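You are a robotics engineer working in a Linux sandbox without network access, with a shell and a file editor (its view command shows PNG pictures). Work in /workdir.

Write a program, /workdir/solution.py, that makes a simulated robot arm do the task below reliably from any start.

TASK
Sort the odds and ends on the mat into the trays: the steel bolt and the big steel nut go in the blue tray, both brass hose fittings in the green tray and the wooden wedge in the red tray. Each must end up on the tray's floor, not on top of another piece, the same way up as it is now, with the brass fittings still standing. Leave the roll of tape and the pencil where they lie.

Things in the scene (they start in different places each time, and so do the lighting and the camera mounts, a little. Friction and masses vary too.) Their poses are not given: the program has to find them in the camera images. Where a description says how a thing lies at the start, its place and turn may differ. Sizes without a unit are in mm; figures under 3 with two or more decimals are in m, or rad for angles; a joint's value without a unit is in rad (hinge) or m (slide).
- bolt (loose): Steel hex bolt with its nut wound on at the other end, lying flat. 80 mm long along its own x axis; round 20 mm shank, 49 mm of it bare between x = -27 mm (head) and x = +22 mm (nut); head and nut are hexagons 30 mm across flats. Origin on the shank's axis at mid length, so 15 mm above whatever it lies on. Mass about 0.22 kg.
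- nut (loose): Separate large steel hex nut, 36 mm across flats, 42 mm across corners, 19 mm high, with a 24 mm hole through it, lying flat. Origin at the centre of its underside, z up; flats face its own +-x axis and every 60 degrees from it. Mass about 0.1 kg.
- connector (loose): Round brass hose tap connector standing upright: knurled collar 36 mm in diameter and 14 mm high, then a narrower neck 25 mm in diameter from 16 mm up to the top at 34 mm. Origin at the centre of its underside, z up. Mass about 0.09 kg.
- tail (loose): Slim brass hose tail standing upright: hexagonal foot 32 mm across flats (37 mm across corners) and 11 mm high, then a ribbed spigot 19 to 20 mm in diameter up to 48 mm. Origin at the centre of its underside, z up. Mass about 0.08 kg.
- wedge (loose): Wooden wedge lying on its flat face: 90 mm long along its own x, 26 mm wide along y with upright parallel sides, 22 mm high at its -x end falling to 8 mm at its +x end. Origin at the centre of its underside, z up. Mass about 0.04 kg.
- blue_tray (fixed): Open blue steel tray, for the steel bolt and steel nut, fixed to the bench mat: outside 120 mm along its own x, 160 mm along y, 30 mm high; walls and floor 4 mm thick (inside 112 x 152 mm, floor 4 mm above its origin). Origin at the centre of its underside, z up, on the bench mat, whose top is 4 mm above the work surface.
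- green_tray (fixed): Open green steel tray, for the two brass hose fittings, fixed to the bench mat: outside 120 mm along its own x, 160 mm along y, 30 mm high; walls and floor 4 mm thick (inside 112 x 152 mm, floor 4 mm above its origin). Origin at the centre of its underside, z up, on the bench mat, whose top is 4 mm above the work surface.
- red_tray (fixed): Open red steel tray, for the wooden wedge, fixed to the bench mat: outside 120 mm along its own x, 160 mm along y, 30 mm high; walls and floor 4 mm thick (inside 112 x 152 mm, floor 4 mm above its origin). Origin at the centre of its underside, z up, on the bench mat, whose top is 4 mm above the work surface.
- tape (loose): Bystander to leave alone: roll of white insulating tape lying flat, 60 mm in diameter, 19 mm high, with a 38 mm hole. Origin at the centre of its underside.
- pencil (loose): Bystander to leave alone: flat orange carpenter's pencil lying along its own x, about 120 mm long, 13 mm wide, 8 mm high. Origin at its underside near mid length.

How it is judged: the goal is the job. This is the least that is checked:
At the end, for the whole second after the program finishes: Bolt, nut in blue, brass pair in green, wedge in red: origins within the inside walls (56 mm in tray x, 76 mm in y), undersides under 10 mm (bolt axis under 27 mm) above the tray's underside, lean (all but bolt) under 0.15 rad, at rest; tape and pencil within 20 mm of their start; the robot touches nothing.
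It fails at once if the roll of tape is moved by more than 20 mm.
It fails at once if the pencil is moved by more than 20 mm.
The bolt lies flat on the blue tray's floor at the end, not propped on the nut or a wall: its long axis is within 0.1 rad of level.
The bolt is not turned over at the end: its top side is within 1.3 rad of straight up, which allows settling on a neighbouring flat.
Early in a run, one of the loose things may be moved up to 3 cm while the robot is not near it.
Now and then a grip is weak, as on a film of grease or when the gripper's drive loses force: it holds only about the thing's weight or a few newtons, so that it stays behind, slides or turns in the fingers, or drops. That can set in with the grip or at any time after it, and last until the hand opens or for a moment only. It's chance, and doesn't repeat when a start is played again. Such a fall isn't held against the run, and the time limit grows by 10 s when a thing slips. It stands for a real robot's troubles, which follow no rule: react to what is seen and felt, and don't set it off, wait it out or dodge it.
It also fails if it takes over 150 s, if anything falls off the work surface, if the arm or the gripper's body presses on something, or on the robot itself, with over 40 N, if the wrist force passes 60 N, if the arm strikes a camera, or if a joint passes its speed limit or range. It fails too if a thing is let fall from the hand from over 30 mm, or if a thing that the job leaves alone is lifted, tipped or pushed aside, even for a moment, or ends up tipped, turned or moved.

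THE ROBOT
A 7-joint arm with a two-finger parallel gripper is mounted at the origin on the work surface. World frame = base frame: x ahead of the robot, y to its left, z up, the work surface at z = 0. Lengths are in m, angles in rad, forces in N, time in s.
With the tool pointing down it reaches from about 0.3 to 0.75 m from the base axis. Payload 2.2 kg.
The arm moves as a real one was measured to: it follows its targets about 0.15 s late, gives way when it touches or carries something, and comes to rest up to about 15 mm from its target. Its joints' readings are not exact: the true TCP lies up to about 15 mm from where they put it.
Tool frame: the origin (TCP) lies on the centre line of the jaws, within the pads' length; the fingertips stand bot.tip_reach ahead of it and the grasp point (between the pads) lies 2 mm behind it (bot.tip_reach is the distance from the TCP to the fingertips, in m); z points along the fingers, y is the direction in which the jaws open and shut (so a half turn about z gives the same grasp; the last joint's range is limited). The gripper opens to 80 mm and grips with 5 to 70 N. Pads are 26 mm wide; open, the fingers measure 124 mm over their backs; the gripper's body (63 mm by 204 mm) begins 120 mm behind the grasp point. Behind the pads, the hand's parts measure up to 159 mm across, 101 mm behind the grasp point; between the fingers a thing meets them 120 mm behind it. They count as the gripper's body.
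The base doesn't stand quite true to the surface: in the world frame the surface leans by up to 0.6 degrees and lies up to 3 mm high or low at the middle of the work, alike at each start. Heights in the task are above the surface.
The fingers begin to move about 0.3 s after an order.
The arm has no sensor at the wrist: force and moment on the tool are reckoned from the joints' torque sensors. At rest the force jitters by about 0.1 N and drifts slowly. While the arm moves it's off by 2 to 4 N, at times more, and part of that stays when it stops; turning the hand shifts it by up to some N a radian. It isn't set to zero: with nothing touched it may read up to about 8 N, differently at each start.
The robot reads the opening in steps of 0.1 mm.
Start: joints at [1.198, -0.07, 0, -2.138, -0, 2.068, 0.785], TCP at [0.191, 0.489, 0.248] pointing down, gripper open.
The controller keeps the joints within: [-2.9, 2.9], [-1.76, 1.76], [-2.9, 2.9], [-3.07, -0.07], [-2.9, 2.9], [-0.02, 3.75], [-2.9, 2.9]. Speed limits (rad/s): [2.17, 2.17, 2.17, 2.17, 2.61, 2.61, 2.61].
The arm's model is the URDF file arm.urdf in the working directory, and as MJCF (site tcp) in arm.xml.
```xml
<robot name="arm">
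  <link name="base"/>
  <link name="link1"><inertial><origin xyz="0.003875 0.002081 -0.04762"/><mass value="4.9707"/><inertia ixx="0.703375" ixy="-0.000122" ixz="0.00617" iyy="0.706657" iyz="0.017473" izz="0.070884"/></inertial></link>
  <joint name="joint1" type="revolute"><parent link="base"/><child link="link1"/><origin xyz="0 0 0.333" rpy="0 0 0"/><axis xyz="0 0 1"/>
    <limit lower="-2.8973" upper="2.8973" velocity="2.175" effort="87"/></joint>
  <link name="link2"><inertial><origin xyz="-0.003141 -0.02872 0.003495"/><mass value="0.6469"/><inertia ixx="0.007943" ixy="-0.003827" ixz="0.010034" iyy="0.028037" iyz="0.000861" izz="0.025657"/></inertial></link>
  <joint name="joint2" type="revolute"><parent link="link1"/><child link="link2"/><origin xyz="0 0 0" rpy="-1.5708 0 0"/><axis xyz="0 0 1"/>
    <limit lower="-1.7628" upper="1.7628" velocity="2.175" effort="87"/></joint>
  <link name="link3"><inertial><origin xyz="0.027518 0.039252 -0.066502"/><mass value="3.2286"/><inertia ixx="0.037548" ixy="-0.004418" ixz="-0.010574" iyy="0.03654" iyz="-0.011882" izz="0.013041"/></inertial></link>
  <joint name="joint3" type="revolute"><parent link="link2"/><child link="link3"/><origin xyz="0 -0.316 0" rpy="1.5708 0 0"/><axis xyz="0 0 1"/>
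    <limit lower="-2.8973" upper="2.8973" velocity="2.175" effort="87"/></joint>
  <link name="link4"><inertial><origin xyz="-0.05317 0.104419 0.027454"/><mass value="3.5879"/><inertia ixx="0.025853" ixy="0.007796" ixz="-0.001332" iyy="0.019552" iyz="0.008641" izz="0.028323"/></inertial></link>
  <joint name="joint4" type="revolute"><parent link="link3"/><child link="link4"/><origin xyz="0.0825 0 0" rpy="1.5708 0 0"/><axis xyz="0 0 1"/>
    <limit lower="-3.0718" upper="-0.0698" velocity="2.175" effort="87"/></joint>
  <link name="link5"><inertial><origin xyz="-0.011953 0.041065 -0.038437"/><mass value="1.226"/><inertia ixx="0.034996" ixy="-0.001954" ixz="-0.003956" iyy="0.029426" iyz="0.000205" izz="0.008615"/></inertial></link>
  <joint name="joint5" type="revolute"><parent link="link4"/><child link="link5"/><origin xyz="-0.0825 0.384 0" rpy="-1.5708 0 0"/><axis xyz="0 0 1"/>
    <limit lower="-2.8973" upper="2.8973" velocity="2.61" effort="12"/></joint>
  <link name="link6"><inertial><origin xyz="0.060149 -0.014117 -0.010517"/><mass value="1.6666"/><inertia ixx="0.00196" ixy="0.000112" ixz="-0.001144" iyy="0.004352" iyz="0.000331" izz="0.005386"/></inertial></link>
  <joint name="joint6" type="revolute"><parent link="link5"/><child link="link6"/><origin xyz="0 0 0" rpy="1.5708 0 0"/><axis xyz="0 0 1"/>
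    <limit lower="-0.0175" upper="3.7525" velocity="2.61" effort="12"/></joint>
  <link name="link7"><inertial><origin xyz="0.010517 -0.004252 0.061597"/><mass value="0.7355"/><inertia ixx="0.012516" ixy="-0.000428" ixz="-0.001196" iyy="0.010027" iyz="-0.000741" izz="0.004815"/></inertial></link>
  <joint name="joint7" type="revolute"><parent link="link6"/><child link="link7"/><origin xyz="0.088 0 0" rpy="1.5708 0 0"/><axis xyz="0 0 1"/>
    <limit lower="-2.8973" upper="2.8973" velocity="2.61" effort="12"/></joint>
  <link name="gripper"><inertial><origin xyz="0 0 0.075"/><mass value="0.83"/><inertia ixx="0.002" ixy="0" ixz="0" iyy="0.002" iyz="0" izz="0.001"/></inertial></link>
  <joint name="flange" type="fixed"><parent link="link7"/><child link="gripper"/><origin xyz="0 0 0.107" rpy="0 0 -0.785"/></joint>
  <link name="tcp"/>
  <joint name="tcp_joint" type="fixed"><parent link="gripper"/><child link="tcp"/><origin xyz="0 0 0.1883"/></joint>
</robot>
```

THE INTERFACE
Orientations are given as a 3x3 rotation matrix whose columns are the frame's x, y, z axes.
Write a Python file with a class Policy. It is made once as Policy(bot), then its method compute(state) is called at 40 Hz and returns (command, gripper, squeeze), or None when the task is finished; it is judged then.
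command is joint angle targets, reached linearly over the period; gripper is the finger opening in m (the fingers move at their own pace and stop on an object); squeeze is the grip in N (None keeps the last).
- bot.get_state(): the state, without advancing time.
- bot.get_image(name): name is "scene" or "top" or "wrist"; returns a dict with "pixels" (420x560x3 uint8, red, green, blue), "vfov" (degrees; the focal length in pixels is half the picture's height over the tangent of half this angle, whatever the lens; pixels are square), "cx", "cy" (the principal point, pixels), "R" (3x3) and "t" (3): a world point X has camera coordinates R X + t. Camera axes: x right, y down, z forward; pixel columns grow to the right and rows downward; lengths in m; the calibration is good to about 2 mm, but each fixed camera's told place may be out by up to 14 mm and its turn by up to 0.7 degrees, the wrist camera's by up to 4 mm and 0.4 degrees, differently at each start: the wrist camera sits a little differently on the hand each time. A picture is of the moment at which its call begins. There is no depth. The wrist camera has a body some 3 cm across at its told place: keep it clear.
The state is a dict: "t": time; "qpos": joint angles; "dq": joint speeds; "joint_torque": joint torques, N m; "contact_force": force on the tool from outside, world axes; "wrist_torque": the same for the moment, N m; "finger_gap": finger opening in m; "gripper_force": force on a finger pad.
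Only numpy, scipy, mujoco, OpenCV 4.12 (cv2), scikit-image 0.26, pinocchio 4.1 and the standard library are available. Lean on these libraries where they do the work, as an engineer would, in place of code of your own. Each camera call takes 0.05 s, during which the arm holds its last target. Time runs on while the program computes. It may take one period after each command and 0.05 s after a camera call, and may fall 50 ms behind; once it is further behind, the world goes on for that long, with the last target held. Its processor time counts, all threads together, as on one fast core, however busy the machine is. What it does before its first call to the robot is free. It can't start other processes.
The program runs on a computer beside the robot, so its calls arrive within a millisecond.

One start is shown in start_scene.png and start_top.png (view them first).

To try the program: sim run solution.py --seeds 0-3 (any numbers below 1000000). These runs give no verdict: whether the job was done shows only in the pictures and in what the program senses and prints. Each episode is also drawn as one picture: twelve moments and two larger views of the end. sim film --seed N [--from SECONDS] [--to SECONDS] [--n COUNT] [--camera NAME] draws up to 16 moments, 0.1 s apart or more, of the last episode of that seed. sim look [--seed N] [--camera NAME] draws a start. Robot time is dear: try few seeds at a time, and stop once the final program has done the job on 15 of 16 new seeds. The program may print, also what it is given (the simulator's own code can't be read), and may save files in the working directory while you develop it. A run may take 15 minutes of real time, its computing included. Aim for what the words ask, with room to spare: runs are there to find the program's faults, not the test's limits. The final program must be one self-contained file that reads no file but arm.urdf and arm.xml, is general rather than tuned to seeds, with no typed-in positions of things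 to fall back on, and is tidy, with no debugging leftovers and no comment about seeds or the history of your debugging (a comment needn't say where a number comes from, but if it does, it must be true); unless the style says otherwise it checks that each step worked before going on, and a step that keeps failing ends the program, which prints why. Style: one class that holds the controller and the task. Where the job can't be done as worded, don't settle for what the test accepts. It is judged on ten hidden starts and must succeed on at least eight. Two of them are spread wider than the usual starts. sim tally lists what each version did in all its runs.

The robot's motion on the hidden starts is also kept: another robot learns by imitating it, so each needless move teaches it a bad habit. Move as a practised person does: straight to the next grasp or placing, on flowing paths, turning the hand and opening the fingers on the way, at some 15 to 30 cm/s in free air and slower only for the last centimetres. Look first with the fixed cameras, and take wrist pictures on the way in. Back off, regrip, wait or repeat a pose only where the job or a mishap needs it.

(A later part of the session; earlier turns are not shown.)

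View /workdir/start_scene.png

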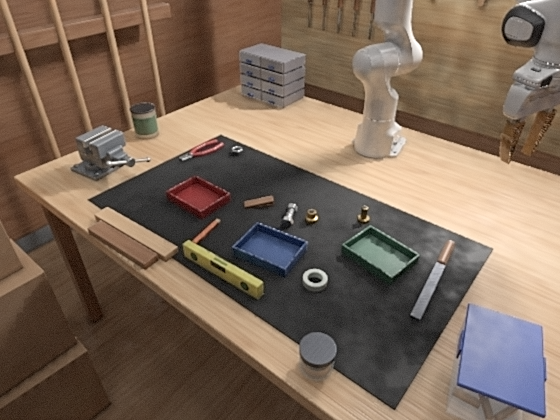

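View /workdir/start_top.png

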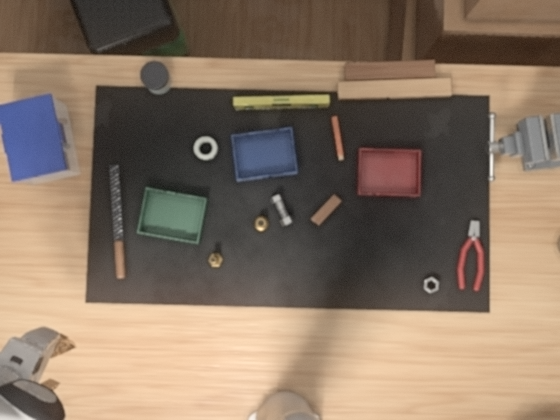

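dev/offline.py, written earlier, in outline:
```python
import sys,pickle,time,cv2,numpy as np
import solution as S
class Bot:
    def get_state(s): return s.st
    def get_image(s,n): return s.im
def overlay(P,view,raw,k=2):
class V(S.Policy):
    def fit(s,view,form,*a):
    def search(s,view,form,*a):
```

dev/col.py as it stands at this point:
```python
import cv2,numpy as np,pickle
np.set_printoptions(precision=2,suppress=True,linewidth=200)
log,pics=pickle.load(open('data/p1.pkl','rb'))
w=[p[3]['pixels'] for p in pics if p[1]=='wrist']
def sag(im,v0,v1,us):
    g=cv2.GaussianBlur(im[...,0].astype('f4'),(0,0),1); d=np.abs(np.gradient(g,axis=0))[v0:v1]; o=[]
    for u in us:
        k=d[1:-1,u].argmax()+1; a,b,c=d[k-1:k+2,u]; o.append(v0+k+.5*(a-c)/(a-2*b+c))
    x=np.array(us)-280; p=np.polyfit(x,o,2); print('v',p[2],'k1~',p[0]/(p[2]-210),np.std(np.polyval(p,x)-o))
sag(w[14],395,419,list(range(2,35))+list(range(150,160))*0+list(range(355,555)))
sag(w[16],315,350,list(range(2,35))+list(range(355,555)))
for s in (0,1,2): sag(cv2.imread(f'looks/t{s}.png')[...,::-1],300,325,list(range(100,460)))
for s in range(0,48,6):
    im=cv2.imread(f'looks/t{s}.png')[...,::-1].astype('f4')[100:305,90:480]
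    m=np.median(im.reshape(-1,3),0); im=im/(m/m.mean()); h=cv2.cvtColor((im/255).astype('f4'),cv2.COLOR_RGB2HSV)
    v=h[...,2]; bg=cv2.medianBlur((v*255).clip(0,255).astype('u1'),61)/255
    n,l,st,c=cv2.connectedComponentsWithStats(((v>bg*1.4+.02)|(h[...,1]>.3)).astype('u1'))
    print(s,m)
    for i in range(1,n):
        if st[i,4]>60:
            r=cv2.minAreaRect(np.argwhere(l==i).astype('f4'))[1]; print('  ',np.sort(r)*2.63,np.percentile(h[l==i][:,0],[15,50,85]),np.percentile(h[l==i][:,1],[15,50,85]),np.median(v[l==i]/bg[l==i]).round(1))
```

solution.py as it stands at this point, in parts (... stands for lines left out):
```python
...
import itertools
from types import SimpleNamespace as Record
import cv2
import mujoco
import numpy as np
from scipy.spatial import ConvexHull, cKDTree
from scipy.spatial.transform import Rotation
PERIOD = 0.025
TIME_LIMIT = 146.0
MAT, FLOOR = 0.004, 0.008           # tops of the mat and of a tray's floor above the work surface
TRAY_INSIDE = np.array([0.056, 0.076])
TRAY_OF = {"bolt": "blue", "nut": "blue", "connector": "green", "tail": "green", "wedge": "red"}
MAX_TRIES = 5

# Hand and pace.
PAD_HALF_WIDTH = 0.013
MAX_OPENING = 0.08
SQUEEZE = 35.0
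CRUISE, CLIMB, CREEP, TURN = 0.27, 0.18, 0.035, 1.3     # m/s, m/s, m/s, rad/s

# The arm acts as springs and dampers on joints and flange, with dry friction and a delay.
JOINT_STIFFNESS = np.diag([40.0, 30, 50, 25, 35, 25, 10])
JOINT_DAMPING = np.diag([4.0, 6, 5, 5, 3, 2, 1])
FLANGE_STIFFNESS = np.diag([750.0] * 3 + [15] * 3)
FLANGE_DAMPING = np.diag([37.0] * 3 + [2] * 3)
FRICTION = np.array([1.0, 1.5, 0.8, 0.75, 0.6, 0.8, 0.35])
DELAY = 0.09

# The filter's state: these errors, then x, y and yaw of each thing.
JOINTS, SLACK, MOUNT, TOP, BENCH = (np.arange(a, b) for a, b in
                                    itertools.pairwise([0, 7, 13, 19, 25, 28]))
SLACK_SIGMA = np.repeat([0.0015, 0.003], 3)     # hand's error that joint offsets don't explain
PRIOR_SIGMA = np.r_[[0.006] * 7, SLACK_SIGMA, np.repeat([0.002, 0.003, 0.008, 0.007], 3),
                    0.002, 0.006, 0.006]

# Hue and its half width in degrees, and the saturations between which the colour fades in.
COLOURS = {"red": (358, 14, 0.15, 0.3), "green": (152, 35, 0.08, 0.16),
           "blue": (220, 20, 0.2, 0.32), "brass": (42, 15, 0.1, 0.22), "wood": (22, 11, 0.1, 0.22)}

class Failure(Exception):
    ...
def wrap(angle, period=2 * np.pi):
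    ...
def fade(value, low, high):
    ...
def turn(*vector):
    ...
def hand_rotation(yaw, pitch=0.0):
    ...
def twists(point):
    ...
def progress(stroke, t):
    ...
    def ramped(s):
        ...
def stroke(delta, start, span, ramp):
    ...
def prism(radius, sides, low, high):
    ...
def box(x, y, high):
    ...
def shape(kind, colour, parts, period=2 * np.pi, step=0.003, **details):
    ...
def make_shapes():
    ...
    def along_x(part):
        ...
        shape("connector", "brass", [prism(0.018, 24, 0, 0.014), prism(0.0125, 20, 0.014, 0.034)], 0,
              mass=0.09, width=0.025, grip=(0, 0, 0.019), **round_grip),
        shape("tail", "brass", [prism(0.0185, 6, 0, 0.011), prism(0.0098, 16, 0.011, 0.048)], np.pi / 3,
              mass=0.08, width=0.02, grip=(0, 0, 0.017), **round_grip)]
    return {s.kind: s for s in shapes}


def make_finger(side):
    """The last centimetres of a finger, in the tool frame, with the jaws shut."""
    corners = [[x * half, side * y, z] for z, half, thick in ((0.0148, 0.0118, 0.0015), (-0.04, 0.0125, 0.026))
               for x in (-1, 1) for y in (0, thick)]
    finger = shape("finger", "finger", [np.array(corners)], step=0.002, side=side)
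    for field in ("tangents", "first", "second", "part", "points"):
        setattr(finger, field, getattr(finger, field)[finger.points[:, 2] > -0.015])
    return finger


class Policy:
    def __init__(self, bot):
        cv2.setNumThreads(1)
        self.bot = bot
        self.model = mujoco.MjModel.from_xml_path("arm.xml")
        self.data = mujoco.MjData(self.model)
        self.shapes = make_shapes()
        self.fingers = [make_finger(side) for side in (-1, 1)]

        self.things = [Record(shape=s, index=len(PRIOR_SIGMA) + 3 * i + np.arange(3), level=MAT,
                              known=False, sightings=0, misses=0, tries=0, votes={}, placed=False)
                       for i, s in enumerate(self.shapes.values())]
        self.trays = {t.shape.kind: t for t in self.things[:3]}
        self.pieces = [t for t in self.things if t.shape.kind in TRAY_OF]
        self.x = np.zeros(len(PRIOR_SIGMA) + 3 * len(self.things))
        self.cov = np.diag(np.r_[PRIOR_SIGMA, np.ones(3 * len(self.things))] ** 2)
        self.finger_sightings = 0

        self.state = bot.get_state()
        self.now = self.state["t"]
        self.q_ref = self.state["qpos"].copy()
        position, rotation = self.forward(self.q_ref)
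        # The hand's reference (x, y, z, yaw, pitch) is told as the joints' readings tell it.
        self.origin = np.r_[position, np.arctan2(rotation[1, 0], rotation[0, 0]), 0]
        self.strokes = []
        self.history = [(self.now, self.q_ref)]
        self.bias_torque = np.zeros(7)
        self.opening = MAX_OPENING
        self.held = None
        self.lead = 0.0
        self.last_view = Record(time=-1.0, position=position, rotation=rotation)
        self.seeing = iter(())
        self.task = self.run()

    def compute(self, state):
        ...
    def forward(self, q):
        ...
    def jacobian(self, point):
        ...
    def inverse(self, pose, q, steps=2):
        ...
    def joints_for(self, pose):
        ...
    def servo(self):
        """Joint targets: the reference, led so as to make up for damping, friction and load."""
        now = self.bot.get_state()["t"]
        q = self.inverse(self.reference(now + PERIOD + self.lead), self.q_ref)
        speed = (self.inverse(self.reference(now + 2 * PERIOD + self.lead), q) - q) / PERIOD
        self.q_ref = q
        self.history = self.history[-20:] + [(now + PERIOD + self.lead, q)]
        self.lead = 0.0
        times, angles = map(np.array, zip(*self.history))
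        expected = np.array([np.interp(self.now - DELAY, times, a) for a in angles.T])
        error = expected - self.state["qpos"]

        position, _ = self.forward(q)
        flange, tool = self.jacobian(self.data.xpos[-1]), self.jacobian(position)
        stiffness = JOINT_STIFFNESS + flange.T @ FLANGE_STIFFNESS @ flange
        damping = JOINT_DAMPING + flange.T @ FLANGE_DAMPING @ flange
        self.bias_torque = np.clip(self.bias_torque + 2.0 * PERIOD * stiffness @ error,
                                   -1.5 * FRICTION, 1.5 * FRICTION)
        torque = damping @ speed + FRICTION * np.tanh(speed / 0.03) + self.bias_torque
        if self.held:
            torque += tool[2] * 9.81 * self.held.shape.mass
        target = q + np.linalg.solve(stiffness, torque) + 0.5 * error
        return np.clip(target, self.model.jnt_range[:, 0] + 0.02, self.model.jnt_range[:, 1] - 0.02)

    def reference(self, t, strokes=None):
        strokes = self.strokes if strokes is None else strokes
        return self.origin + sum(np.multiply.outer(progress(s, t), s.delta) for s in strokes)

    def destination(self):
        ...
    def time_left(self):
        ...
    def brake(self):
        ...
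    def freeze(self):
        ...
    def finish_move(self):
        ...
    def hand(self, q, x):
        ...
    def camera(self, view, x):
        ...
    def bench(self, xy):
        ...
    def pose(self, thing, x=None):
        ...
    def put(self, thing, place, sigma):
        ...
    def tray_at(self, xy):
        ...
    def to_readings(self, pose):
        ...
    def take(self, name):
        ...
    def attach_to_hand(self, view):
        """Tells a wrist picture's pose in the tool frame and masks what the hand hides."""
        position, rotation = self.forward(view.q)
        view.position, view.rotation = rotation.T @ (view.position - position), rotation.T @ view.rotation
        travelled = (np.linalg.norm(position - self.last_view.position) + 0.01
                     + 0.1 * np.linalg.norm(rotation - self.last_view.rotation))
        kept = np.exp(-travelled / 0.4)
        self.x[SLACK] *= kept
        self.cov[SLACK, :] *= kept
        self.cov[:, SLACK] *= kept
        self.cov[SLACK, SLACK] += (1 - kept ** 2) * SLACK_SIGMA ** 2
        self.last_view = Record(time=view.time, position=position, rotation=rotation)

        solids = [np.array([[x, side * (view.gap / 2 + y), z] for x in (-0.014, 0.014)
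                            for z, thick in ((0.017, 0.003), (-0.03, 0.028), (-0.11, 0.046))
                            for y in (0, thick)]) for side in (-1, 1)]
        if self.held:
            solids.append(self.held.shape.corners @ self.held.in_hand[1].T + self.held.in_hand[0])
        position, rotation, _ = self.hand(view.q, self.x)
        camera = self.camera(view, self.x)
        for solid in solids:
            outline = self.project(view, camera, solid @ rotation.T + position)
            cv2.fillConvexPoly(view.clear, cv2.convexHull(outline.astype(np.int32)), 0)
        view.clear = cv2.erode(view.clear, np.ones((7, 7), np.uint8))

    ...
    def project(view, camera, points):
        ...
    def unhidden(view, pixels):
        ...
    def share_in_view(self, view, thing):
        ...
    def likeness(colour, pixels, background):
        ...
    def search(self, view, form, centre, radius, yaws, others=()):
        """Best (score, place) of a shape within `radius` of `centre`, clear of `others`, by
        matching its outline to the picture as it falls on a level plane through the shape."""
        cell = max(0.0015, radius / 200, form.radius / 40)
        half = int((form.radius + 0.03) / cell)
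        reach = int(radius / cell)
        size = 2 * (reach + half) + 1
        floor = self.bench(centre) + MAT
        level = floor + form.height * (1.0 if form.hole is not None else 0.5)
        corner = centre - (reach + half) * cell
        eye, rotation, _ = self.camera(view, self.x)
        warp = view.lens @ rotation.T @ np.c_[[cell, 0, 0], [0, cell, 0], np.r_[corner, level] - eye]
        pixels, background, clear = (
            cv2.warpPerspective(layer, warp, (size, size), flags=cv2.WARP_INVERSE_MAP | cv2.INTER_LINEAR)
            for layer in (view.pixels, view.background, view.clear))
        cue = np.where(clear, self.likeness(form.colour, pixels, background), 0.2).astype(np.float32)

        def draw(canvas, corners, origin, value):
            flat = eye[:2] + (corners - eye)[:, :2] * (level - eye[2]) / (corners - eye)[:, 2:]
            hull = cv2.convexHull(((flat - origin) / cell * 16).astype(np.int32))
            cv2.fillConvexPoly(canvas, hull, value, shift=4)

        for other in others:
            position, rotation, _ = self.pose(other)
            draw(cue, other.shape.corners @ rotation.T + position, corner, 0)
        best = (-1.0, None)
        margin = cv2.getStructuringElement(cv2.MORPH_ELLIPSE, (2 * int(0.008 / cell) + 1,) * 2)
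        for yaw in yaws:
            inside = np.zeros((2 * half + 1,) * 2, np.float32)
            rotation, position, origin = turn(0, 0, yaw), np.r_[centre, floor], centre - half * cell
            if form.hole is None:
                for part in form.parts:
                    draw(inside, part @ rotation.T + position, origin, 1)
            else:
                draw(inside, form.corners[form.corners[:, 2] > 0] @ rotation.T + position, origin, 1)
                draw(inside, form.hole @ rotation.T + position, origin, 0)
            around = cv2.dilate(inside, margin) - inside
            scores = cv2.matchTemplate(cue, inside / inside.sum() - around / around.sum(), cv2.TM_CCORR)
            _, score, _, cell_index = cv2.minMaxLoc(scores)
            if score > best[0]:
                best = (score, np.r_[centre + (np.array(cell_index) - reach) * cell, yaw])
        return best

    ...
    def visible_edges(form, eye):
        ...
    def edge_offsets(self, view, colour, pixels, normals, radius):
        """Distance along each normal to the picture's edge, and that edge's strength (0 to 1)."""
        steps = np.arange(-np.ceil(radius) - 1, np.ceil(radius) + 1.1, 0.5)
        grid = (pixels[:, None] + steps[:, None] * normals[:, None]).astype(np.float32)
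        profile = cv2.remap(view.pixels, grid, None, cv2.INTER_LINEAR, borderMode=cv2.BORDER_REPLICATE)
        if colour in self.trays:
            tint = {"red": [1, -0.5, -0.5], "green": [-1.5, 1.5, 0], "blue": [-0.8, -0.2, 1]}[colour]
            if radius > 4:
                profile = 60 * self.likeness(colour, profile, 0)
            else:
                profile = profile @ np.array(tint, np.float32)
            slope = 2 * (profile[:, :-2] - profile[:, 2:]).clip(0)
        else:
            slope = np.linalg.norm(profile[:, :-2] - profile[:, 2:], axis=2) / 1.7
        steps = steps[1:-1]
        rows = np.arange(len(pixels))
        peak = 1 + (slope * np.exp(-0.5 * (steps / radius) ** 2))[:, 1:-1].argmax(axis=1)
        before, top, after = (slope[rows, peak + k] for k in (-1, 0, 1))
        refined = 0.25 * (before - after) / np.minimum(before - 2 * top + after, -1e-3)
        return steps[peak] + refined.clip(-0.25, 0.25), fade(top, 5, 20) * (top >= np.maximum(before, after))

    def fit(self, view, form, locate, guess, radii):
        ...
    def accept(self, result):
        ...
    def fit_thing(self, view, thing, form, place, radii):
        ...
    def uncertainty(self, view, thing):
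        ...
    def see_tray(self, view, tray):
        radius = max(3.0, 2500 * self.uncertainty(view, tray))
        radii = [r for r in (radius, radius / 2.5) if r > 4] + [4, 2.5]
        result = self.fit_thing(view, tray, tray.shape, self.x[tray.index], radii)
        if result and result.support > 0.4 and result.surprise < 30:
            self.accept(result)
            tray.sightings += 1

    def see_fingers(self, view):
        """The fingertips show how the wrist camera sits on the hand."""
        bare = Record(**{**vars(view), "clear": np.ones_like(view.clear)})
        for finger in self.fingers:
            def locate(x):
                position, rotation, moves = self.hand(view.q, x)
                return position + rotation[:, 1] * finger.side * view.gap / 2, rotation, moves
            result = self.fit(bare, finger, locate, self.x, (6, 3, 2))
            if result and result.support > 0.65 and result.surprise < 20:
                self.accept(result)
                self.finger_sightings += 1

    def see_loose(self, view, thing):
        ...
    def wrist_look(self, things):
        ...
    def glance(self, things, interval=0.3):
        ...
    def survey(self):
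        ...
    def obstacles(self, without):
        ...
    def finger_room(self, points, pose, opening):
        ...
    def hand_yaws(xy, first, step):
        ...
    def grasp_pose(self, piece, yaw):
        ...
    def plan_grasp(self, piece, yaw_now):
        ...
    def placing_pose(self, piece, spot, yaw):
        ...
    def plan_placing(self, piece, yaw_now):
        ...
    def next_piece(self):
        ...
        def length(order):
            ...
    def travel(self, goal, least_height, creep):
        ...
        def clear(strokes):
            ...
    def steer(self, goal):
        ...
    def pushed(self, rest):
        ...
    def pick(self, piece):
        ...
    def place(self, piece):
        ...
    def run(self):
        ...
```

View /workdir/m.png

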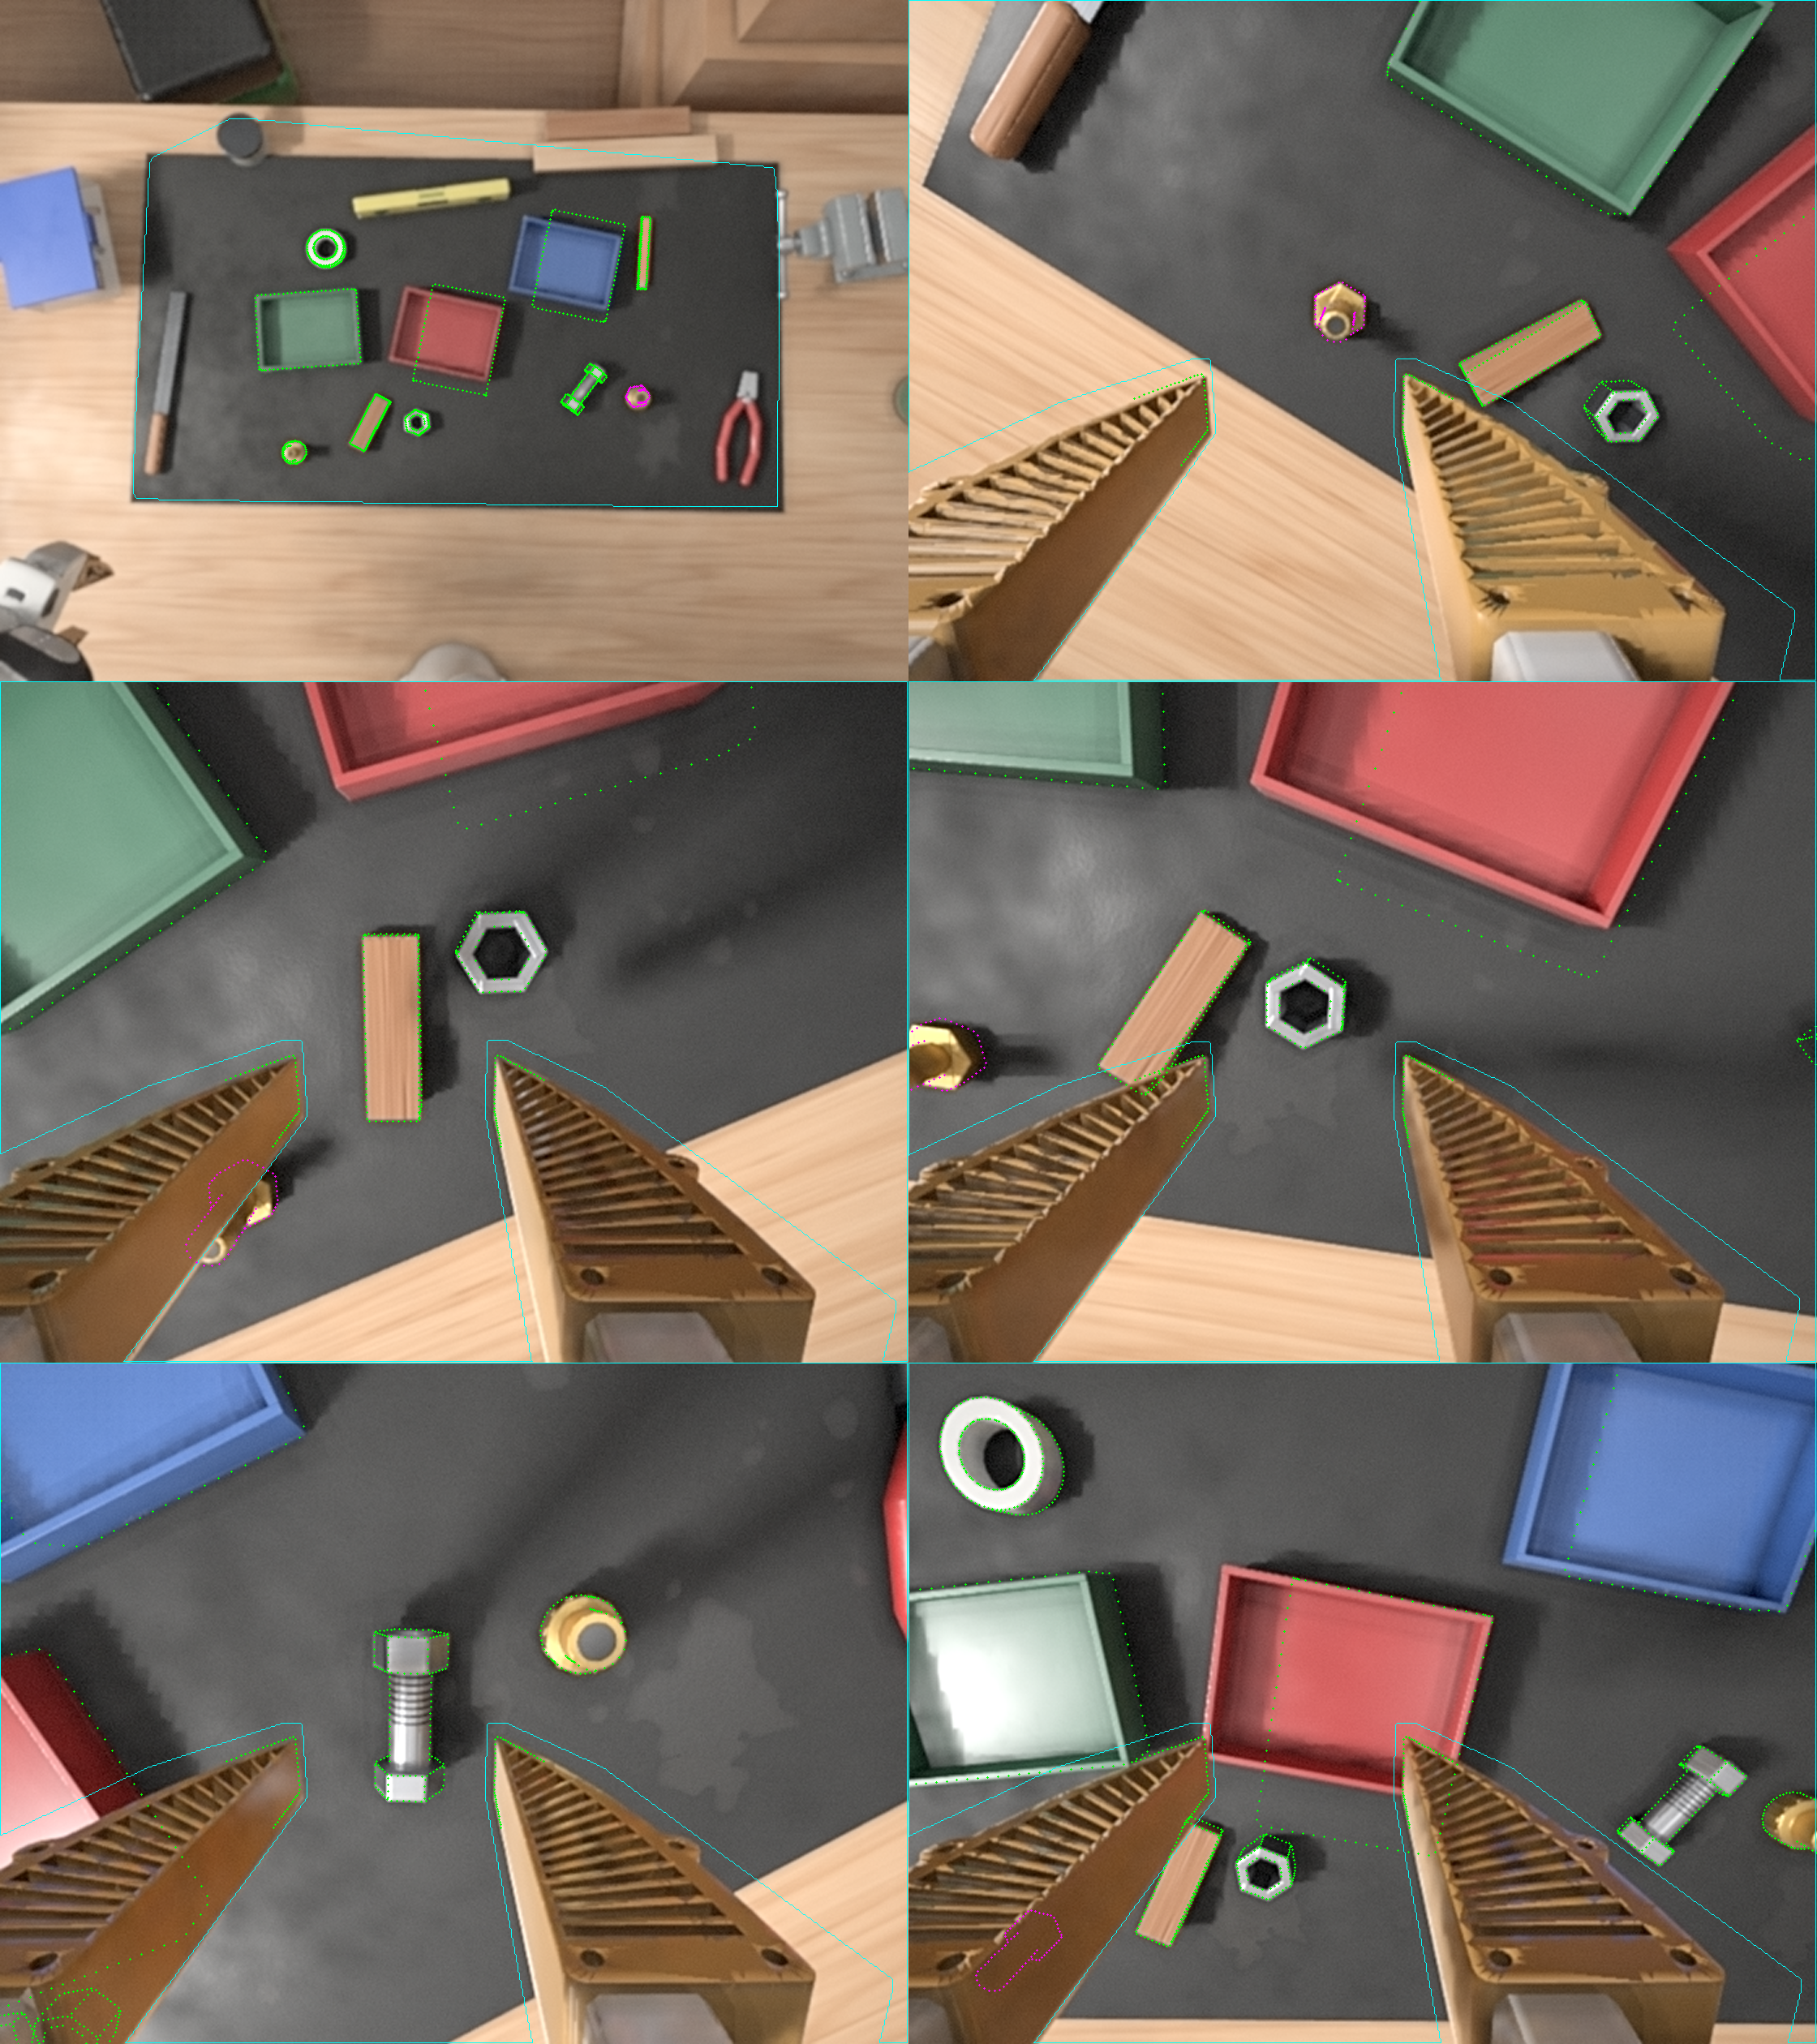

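```bash
cd /workdir; python - <<'E'
s=open('solution.py').read()
s=s.replace("(2 * int(0.008 / cell) + 1,) * 2","(2 * int((0.005 + 0.2 * form.radius) / cell) + 1,) * 2")
a=s.index("        if colour in self.trays:\n            tint"); b=s.index("        steps = steps[1:-1]")
s=s[:a]+'''        if colour in self.trays and radius > 4:
            slope = -100 * np.diff(self.likeness(colour, profile, 0), axis=1)
            slope = (slope[:, 1:] + slope[:, :-1]).clip(0)
        else:
            slope = np.linalg.norm(profile[:, :-2] - profile[:, 2:], axis=2) / 1.7
'''+s[b:]
s=s.replace("if r > 4] + [4, 2.5]","if r > 5] + [5, 3, 2]")
s=s.replace("(-0.03, 0.028), (-0.11, 0.046)","(-0.03, 0.023), (-0.11, 0.044)")
s=s.replace("def make_finger(side):","def make_finger(side, p=(0.0148, 0.0118, 0.0015, 0.0125, 0.026, 0)):")
s=s.replace("side * y, z] for z, half, thick in ((0.0148, 0.0118, 0.0015), (-0.04, 0.0125, 0.026))","side * (y+p[5]), z] for z, half, thick in (p[:3], (-0.04, p[3], p[4]))")
open('solution.py','w').write(s)
E
cat > dev/fing.py <<'E'
from offline import *
from scipy.optimize import minimize
log,pics=pickle.load(open('data/p1.pkl','rb'))
b=Bot(); _,_,b.st,b.im=pics[2]; P=S.Policy(b); views=[]
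for i in range(24):
    b.im=dict(pics[2][3],pixels=cv2.imread(f'looks/w{i}.png')[:,:,::-1].copy()); views.append(P.take('wrist'))
for tag,n,b.st,b.im in pics[3:]:
    if n=='wrist' and tag!='touch' and b.st['finger_gap']>.03: views.append(P.take('wrist'))
for v in views: v.clear[:]=1
x0,c0=P.x.copy(),P.cov.copy()
def ev(p,show=False):
    F=[S.make_finger(s,tuple(p/1e3)) for s in (-1,1)]; sup=[];M=[]
    for v in views:
        P.x,P.cov=x0.copy(),c0.copy()
        for f in F:
            def loc(x):
                a,R,m=P.hand(v.q,x); return a+R[:,1]*f.side*v.gap/2,R,m
            r=P.fit(v,f,loc,P.x,(6,3,2)); P.accept(r); sup.append(r.support)
        M.append(P.x[S.MOUNT]*1e3)
    M=np.array(M); sup=np.array(sup)
    if show: print(p.round(2).tolist(),(sup*100).astype(int),'\n',M[:24].mean(0),M[:24].std(0),M[24:].mean(0),M[24:].std(0))
    return -sup[:48].mean()-sup[48:].mean()+.05*(M[:24].mean(0)[:3]**2).sum()
p=np.array([14.8,11.8,1.5,13.5,22,0]); ev(p,1)
r=minimize(ev,p,method='Nelder-Mead',options=dict(maxfev=300,initial_simplex=np.vstack([p,p+np.diag([1,.7,.7,1.5,2,.4])]))); ev(r.x,1)
E
export OMP_NUM_THREADS=1 OPENBLAS_NUM_THREADS=1; PYTHONPATH=dev python dev/fing.py
```

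```text
Traceback (most recent call last):
  File "/workdir/dev/fing.py", line 1, in <module>
    from offline import *
  File "/workdir/dev/offline.py", line 1, in <module>
    import sys,pickle,time,cv2,numpy as np
ModuleNotFoundError: No module named 'cv2'
```

```bash
cd /workdir; export OMP_NUM_THREADS=1 OPENBLAS_NUM_THREADS=1; python dev/fing.py
```

```text
[14.8, 11.8, 1.5, 13.5, 22.0, 0.0] [76 18 24 26 64 62 74 42 72 51 34 53 67 48 65 17 82 19 54 66 76 18 69 72  7 41 40 70 31 59 12 54 11 70 71 14 34 58 73 53 75 46 73 50 82 44 72 25 62 42 54 50 40 83 25 75 51 77 38 70 51 77 31 73 67 56 48 79 38 80 38 76 39
 59] 
 [ 0.2 -0.3 -0.9  0.3 -0.1 -0.1] [1.2 1.3 1.1 0.5 0.5 0.7] [-0.5 -1.9 -1.4  0.8 -0.2  0.7] [0.1 0.4 0.4 0.2 0.2 0.7]
[15.11, 12.02, 1.69, 13.94, 22.04, -0.35] [81 20 22 59 64 62 82 43 72 55 56 74 70 41 75 21 77 17 56 65 77 27 65 70 12 76 47 74 32 60 10  8 12 68 73 18 41 62 77 54 79 54 78 51 71 44 64 22 73 65 40 65 51 86 28 88 41 81 39 74 51 80 36 78 68 82 52 83 34 83 39 79 38
 68] 
 [ 0.2 -0.3 -0.2  0.2 -0.  -0.2] [1.1 1.4 1.3 0.6 0.5 0.5] [-0.7 -1.8 -0.2  0.8  0.   0.9] [0.1 0.5 0.5 0.2 0.2 0.8]
```

```bash
cd /workdir; python - <<'E'
s=open('solution.py').read()
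a=s.index("def make_finger"); b=s.index("    finger = shape(")
s=s[:a]+'''def make_finger(side):
    """The last centimetres of a finger, in the tool frame, with the jaws shut."""
    sections = ((0.015, 0.012, 0.0014), (-0.04, 0.014, 0.0217))      # z, half width, back
    corners = [[x, side * y, z] for z, half, back in sections for x in (-half, half) for y in (-0.0003, back)]
'''+s[b:]
s=s.replace("result.support > 0.65 and","result.support > 0.45 and").replace("[0.002, 0.003, 0.008, 0.007]","[0.0016, 0.003, 0.008, 0.007]")
open('solution.py','w').write(s)
E
cat > dev/fake.py <<'E'
from offline import *
import mujoco
log,pics=pickle.load(open('data/p1.pkl','rb'))
class F:
    tip_reach=.017
    def __init__(s):
        s.m=m=mujoco.MjModel.from_xml_path('arm.xml'); m.opt.gravity[:]=0; m.opt.timestep=.001; m.dof_frictionloss[:]=[1,1.6,.8,.75,.55,.83,.37]; m.opt.noslip_iterations=5
        s.d=mujoco.MjData(m); s.d.qpos[:]=pics[0][2]['qpos']; s.c=[s.d.qpos.copy()]*80; s.gap=.08; s.w=.02; s.g=[.08]*300; mujoco.mj_forward(m,s.d)
    def get_state(s): return dict(t=s.d.time,qpos=s.d.qpos.copy(),dq=s.d.qvel.copy(),finger_gap=s.gap,contact_force=np.zeros(3),gripper_force=0)
    def adv(s,c,g,n):
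        c0=s.c[-1]; J=np.zeros((6,7))
        for i in range(n):
            s.c=s.c[1:]+[c0+(c-c0)*(i+1)/n]; s.g=s.g[1:]+[g]; s.gap=max(s.w,s.gap+np.clip(s.g[0]-s.gap,-9e-5,9e-5)); d=s.d; mujoco.mj_jac(s.m,d,J[:3],J[3:],d.xpos[-1],s.m.nbody-1)
            d.qfrc_applied[:]=(S.JOINT_STIFFNESS+J.T@S.FLANGE_STIFFNESS@J)@(s.c[5]-d.qpos)-(S.JOINT_DAMPING+J.T@S.FLANGE_DAMPING@J)@d.qvel+np.array([0,1.05,0,-.87,0,-.13,0])
            mujoco.mj_step(s.m,d)
    def get_image(s,n):
        s.adv(s.c[-1],s.g[-1],50)
        if n=='top': return pics[0][3]
        p=s.d.site_xpos[0]; R=s.d.site_xmat[0].reshape(3,3); Rc=R@np.array([[0,-.97167,-.23632],[1,0,0],[0,-.23632,.97167]]); c=p+R@[.0694,.0237,-.168]
        return dict(pics[2][3],pixels=np.full((420,560,3),70,'u1'),R=Rc.T,t=-Rc.T@c)
b=F(); P=S.Policy(b); i=0; L=[]
while True:
    t=time.process_time(); r=P.compute(b.get_state()); dt=time.process_time()-t
    if r is None: break
    if P.opening>0 and not P.held: b.w=max(P.opening-.024,.01) if P.opening>b.gap-.05 and P.time_left()>0 else b.w
    if P.opening==0: b.w=min((p for p in P.pieces),key=lambda p:np.linalg.norm(P.x[p.index[:2]]-P.destination()[:2])).shape.width
    b.adv(r[0],r[1],25); p=b.d.site_xpos[0]; e=p-P.reference(b.d.time-S.DELAY)[:3]; J=P.jacobian(p)
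    if i%4==0 and b.d.time<9: print(f'{b.d.time:.2f}',p*1e3,e*1e3,f'{np.linalg.norm((J@b.d.qvel)[:3]):.2f} {b.gap:.3f}')
    if dt>.03: print('slow',b.d.time,dt)
    if abs(P.time_left()+S.DELAY)<.0126: print('end',b.d.time,e*1e3)
    i+=1
print(b.d.time)
E
export OMP_NUM_THREADS=1 OPENBLAS_NUM_THREADS=1; python dev/offline.py | grep -E "tip|green|red|blue"; python dev/fake.py
```

```text
   search blue 0.77 34ms   fit blue 0.79/0 3ms
   search green 0.86 30ms   fit green 0.53/0 2ms
   search red 0.78 33ms   fit red 0.58/0 2ms
 tail take 2ms   fit finger 0.78/2 2ms   fit finger 0.62/4 1ms   fit green 0.45/3 3ms   fit red 0.45/5 2ms
tip above mat 131.87152985176596
 tail take 2ms   fit finger 0.55/1 2ms   fit finger 0.63/3 1ms   fit green 0.31/2 1ms
tip above mat 54.49978488407821
 wedge take 3ms   fit finger 0.50/0 2ms   fit finger 0.62/2 1ms   fit green 0.57/1 2ms   fit red 0.81/1 1ms
tip above mat 126.82062213978068
 wedge take 2ms   fit green 0.49/1 2ms
tip above mat 54.86873371520404
 nut take 2ms   fit green 0.57/2 2ms   fit red 0.69/8 2ms
tip above mat 128.13539135869564
 nut take 3ms   fit red 0.82/2 2ms
tip above mat 55.44109302702001
 bolt take 3ms   fit blue 0.66/1 2ms   fit red 0.54/0 2ms
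tip above mat 130.90776632271414
tip above mat 54.6891126999247
 conn take 2ms   fit blue 0.50/1 2ms
tip above mat 127.59625401338043
tip above mat 54.50349750621076
 red take 2ms   fit blue 0.58/2 2ms   fit green 0.17/3 1ms   fit red 0.82/1 1ms
tip above mat 131.8379229532995
tip above mat -1.598691419104371
0.08 [190.7 487.7 246.9] [-0.  -0.1 -0.1] 0.00 0.080
slow 0.07500000000000005 0.24987072699999996
0.23 [190.5 486.9 246. ] [-0.4 -0.6 -0.8] 0.02 0.080
0.33 [192.1 484.8 243. ] [-1.5  0.5 -1.9] 0.08 0.080
0.43 [200.  476.4 236.9] [-1.5  1.4 -2.5] 0.19 0.075
0.53 [215.1 459.3 227.8] [ 0.3  0.1 -2.2] 0.29 0.066
0.63 [234.4 436.7 216.5] [ 2.7 -2.6 -1.5] 0.32 0.057
0.78 [261.1 403.7 198.3] [ 3.4 -4.6 -1.3] 0.26 0.049
0.88 [275.9 385.8 186.5] [ 0.7 -1.8 -0.7] 0.26 0.049
1.02 [301.3 355.6 168.1] [-0.  -1.1 -0.7] 0.30 0.049
1.12 [319.6 335.  156.1] [ 0.8 -1.1 -0.3] 0.30 0.049
1.27 [346.5 303.8 137.1] [ 1.7 -1.4 -0.8] 0.30 0.049
1.37 [362.1 285.1 124. ] [ 1.8 -1.7 -0.9] 0.24 0.049
1.47 [372.8 272.6 110.1] [ 1.7 -1.4 -0.1] 0.19 0.049
1.62 [377.1 266.8  86.4] [-0.  -0.  -1.8] 0.15 0.049
1.72 [376.7 267.8  73.1] [-0.6  1.1 -2.4] 0.12 0.049
1.82 [376.9 268.5  61.8] [-0.4  1.8 -1.3] 0.10 0.049
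1.92 [376.9 268.5  52.6] [-0.4  1.8 -0.8] 0.08 0.049
2.02 [376.9 268.5  46. ] [-0.4  1.8 -0.9] 0.05 0.049
2.12 [377.  268.5  42.4] [-0.3  1.9 -0.5] 0.02 0.049
2.22 [376.9 268.4  41.1] [-0.5  1.8  0.4] 0.00 0.049
2.32 [376.8 268.4  41.1] [-0.5  1.7  0.6] 0.00 0.049
end 2.324999999999855 [-0.5  1.7  0.6]
2.42 [376.8 268.3  41. ] [-0.6  1.7  0.6] 0.00 0.049
2.52 [376.6 268.2  40.9] [-0.7  1.5  0.5] 0.00 0.049
2.62 [376.4 268.   40.8] [-0.9  1.4  0.3] 0.00 0.047
2.72 [376.4 267.9  40.7] [-0.9  1.2  0.3] 0.00 0.038
2.82 [376.5 267.7  40.7] [-0.8  1.   0.2] 0.00 0.029
2.92 [376.6 267.4  40.6] [-0.8  0.8  0.2] 0.00 0.025
3.02 [376.5 267.3  40.6] [-0.8  0.6  0.1] 0.00 0.025
3.12 [376.7 267.4  40.9] [-0.6  0.7  0.1] 0.02 0.025
3.22 [377.8 268.   45.4] [ 0.5  1.4 -1.1] 0.08 0.025
3.32 [378.9 267.6  57.7] [ 0.4  0.9 -2.7] 0.18 0.025
3.47 [393.6 267.3  88.6] [1.3 0.1 5.8] 0.24 0.025
3.57 [412.3 267.5  99.9] [ 0.1 -0.6 11.7] 0.22 0.025
3.67 [436.8 267.2  98.1] [-1.3 -1.9  9.6] 0.28 0.025
3.77 [465.3 268.   88.2] [ 0.3 -2.2 -0.3] 0.32 0.025
3.92 [510.2 272.3  79.5] [ 4.7  0.4 -9.1] 0.30 0.025
4.02 [537.3 274.6  83.3] [ 5.3  1.6 -5.2] 0.24 0.025
4.12 [557.4 274.4  88.7] [3.3 0.6 0.4] 0.16 0.025
4.22 [569.2 272.9  88.5] [ 1.3 -1.5  3.5] 0.09 0.025
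4.32 [572.1 272.3  78.6] [-1.4 -2.3  1.9] 0.14 0.025
4.42 [571.4 273.   63.6] [-2.7 -1.6 -2.2] 0.14 0.025
4.52 [571.4 273.9  52.1] [-2.6 -0.8 -5.7] 0.08 0.025
4.62 [572.1 274.3  48.2] [-1.9 -0.4 -4.4] 0.01 0.025
4.72 [573.  274.7  48.9] [-1.1  0.1 -0.2] 0.01 0.025
4.82 [572.9 274.7  48.6] [-1.1  0.   3. ] 0.02 0.025
4.92 [572.2 274.4  45.5] [-1.8 -0.3  3.2] 0.05 0.025
5.03 [570.9 273.8  41. ] [-3.1 -0.9  0.4] 0.03 0.025
end 5.100000000000038 [-3.6 -1.1 -0.5]
5.13 [570.5 273.6  40. ] [-3.5 -1.1 -0.5] 0.00 0.025
5.23 [571.1 273.9  40.5] [-3.  -0.8  0. ] 0.01 0.025
5.33 [571.4 274.   40.8] [-2.7 -0.7  0.2] 0.00 0.025
5.43 [571.4 274.   40.8] [-2.6 -0.7  0.3] 0.00 0.030
5.53 [571.4 274.   40.8] [-2.6 -0.7  0.3] 0.00 0.037
5.63 [572.3 274.4  41.8] [-1.7 -0.3 -0.9] 0.04 0.037
5.73 [574.8 275.6  48.4] [ 0.8  1.  -4.1] 0.11 0.037
5.83 [575.  275.5  64.8] [ 2.4  2.3 -4.5] 0.21 0.037
5.98 [566.9 267.6 100.2] [2.4 1.8 4.1] 0.25 0.037
6.08 [555.8 257.  117.2] [ 0.6 -0.2  7.6] 0.21 0.037
6.23 [535.2 239.3 118.3] [-4.1 -3.   3.3] 0.18 0.050
6.33 [525.1 230.4 112.3] [-3.5 -1.9 -2.7] 0.12 0.050
6.48 [513.9 218.2 111. ] [ 1.4  0.9 -4. ] 0.14 0.050
6.58 [504.3 208.  114.2] [ 2.5  0.7 -0.8] 0.16 0.050
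6.68 [492. 197. 116.] [ 0.9 -0.3  1.1] 0.18 0.050
6.83 [472.7 181.3 111. ] [-2.3 -1.1  1.3] 0.16 0.050
6.93 [462.6 172.1 101.8] [-1.8 -0.3  1.6] 0.18 0.050
7.08 [446.8 156.8  80.2] [-1.6 -0.8 -1.2] 0.20 0.050
7.18 [438.4 148.3  67.6] [-1.1 -1.  -1.2] 0.15 0.050
7.28 [433.5 143.5  55.4] [-0.4 -0.5 -0.8] 0.13 0.050
7.38 [431.3 142.2  43.3] [-0.2  0.4 -0.9] 0.12 0.050
7.48 [431.  142.1  32.7] [-0.3  0.6 -2.7] 0.09 0.050
7.58 [430.9 142.1  25.8] [-0.3  0.6 -3.8] 0.05 0.050
7.68 [431.3 142.2  23.4] [ 0.1  0.7 -2.6] 0.01 0.050
7.78 [431.5 142.2  23.4] [ 0.2  0.7 -1. ] 0.00 0.050
end 7.850000000000956 [ 0.2  0.7 -1. ]
7.88 [431.5 142.2  23.4] [ 0.2  0.7 -1. ] 0.00 0.050
7.98 [431.5 142.2  23.4] [ 0.2  0.6 -1. ] 0.00 0.050
8.08 [431.5 142.2  23.4] [ 0.2  0.6 -1. ] 0.00 0.050
8.18 [431.5 142.2  23.4] [ 0.2  0.6 -1. ] 0.00 0.045
8.28 [431.5 142.1  23.4] [ 0.3  0.6 -1. ] 0.00 0.036
8.38 [431.5 142.1  23.4] [ 0.3  0.5 -1. ] 0.00 0.027
8.48 [431.6 142.   23.4] [ 0.3  0.4 -0.9] 0.00 0.026
8.58 [431.6 142.   23.4] [ 0.3  0.4 -0.9] 0.00 0.036
8.68 [431.7 142.   25. ] [ 0.4  0.4 -0.4] 0.04 0.036
8.78 [431.2 141.7  32.2] [-0.   0.2 -0.9] 0.11 0.036
8.88 [431.7 141.4  47.8] [-0.1  0.3 -0.8] 0.20 0.036
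end 10.62499999999955 [-3.4  0.9 -0.1]
end 12.424999999998553 [ 1.2 -0.3 -1.7]
Stopped: lost the nut
13.174999999998137
```

```bash
cd /workdir; python - <<'E'
s=open('solution.py').read()
a=s.index("        now = self.bot.get_state()[\"t\"]\n        q = self"); b=s.index("        self.lead = 0.0\n        times")
s=s[:a]+'''        due = self.bot.get_state()["t"] + PERIOD + self.lead
        before, q, after = (self.inverse(pose, self.q_ref, 3)
                            for pose in self.references(due + PERIOD * np.arange(-1, 2)))
        speed, acceleration = (after - before) / (2 * PERIOD), (after - 2 * q + before) / PERIOD ** 2
        self.q_ref = q
        self.history = self.history[-20:] + [(due, q)]
'''+s[b:]
s=s.replace("self.references(","self.reference(")
s=s.replace("return self.origin + sum(np.multiply.outer(progress(s, t), s.delta) for s in strokes)","return sum((np.multiply.outer(progress(s, t), s.delta) for s in strokes),\n                   np.multiply.outer(np.ones_like(t), self.origin))")
s=s.replace("        torque = damping @ speed +","""        inertial = np.zeros(7)
        mujoco.mj_makeM(self.model, self.data)
        mujoco.mj_mulM(self.model, self.data, inertial, acceleration)
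        torque = inertial + damping @ speed +""")
s=s.replace("+ 0.5 * error","+ 0.2 * error").replace("0.27, 0.18, 0.035","0.26, 0.18, 0.035")
open('solution.py','w').write(s)
E
export OMP_NUM_THREADS=1 OPENBLAS_NUM_THREADS=1; python dev/fake.py | awk 'NR>12 && NR<66 || /end/'
```

```text
1.37 [355.5 293.2 128.9] [ 0.2  0.3 -0.9] 0.25 0.049
1.47 [367.  279.8 115.3] [-0.7  1.7 -0.9] 0.20 0.049
1.62 [374.8 269.8  93.1] [-1.8  2.2 -0.7] 0.14 0.049
1.72 [375.4 269.   80.7] [-1.9  2.3  0.1] 0.12 0.049
1.82 [375.5 269.   68.5] [-1.9  2.3  0.4] 0.12 0.049
1.92 [375.6 269.   57.8] [-1.8  2.4  0.9] 0.09 0.049
2.02 [375.7 269.1  50.4] [-1.6  2.5  1.2] 0.06 0.049
2.12 [375.9 268.9  45.5] [-1.4  2.3  1.2] 0.04 0.049
2.22 [376.2 268.5  42.4] [-1.2  1.8  1.1] 0.02 0.049
2.32 [376.3 267.9  41.9] [-1.   1.2  1.4] 0.00 0.049
end 2.349999999999852 [-1.   1.1  1.4]
2.42 [376.5 267.6  41.9] [-0.8  0.9  1.4] 0.00 0.049
2.52 [376.6 267.5  41.9] [-0.7  0.8  1.4] 0.00 0.049
2.62 [376.6 267.4  41.9] [-0.7  0.7  1.4] 0.00 0.049
2.72 [376.7 267.3  41.8] [-0.6  0.6  1.4] 0.00 0.042
2.82 [376.7 267.1  41.8] [-0.6  0.4  1.3] 0.00 0.033
2.92 [376.6 266.8  41.6] [-0.7  0.1  1.2] 0.00 0.025
3.02 [376.6 266.6  41.6] [-0.8 -0.1  1.1] 0.00 0.025
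3.12 [376.6 266.5  41.5] [-0.8 -0.2  1.1] 0.00 0.025
3.22 [377.4 267.1  43.8] [0.1 0.4 1.2] 0.06 0.025
3.32 [378.5 267.4  53.7] [1.1 0.7 1.2] 0.14 0.025
3.42 [383.7 266.2  69.7] [ 2.8 -0.5  0.6] 0.19 0.025
3.57 [406.1 265.5  86.1] [ 5.7 -2.  -1.1] 0.19 0.025
3.67 [427.6 267.2  88.1] [ 4.6 -1.1 -1.4] 0.24 0.025
3.77 [451.9 269.9  89.2] [ 3.1  0.5 -0.3] 0.24 0.025
3.87 [476.9 271.5  90.1] [2.1 1.2 0.6] 0.25 0.025
4.02 [516.  271.9  90.4] [2.3 0.2 0.9] 0.27 0.025
4.12 [539.8 272.   89.6] [ 1.1 -0.7  0.1] 0.21 0.025
4.22 [557.6 272.8  88. ] [-0.8 -0.7 -0.9] 0.14 0.025
4.32 [567.4 273.4  82.9] [-2.4 -0.5 -1.6] 0.09 0.025
4.42 [570.2 273.7  73.5] [-3.4 -0.3 -1.6] 0.11 0.025
4.52 [570.8 274.   64.2] [-3.  -0.1 -0.4] 0.08 0.025
4.62 [571.1 274.1  57.7] [-2.7  0.1  0.2] 0.05 0.025
4.72 [571.2 274.1  53.2] [-2.6  0.1  0.4] 0.04 0.025
4.82 [571.3 274.1  49.5] [-2.5  0.1  0.2] 0.04 0.025
4.92 [571.4 274.1  45.8] [-2.4  0.1  0.1] 0.04 0.025
5.03 [571.5 273.9  42.9] [-2.3 -0.1  0.3] 0.02 0.025
5.13 [571.6 273.7  42.5] [-2.2 -0.3  1. ] 0.01 0.025
end 5.175000000000063 [-2.  -0.4  1.1]
5.23 [571.9 273.6  42.7] [-1.9 -0.4  1.2] 0.00 0.025
5.33 [572.  273.6  42.7] [-1.8 -0.5  1.2] 0.00 0.025
5.43 [572.  273.5  42.7] [-1.8 -0.5  1.2] 0.00 0.025
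5.53 [572.  273.5  42.7] [-1.8 -0.5  1.2] 0.00 0.032
5.63 [572.2 273.5  42.8] [-1.7 -0.5  1.3] 0.01 0.037
5.73 [573.4 274.1  46. ] [-0.4  0.   0.7] 0.07 0.037
5.83 [574.1 274.   57.2] [ 0.5  0.2 -0.1] 0.15 0.037
5.93 [573.1 271.6  74.5] [ 1.5 -0.3 -0.3] 0.19 0.037
6.08 [564.5 261.4 101.4] [ 2.3 -1.9  0.5] 0.19 0.037
6.18 [554.1 252.  111.3] [ 1.7 -2.2 -0.7] 0.17 0.039
6.33 [536.4 237.6 113. ] [-0.1 -1.7 -2. ] 0.15 0.050
6.43 [525.9 228.5 113.3] [ 0.2 -0.9 -1.7] 0.15 0.050
6.58 [509.9 213.3 113.7] [ 0.2 -1.2 -1.3] 0.16 0.050
6.68 [499.5 203.4 114.1] [ 0.5 -1.1 -0.9] 0.15 0.050
end 7.925000000000981 [-0.6  1.   1.2]
end 10.724999999999495 [-1.6  0.4  1.1]
end 12.524999999998498 [ 0.4 -0.7  1.1]
```

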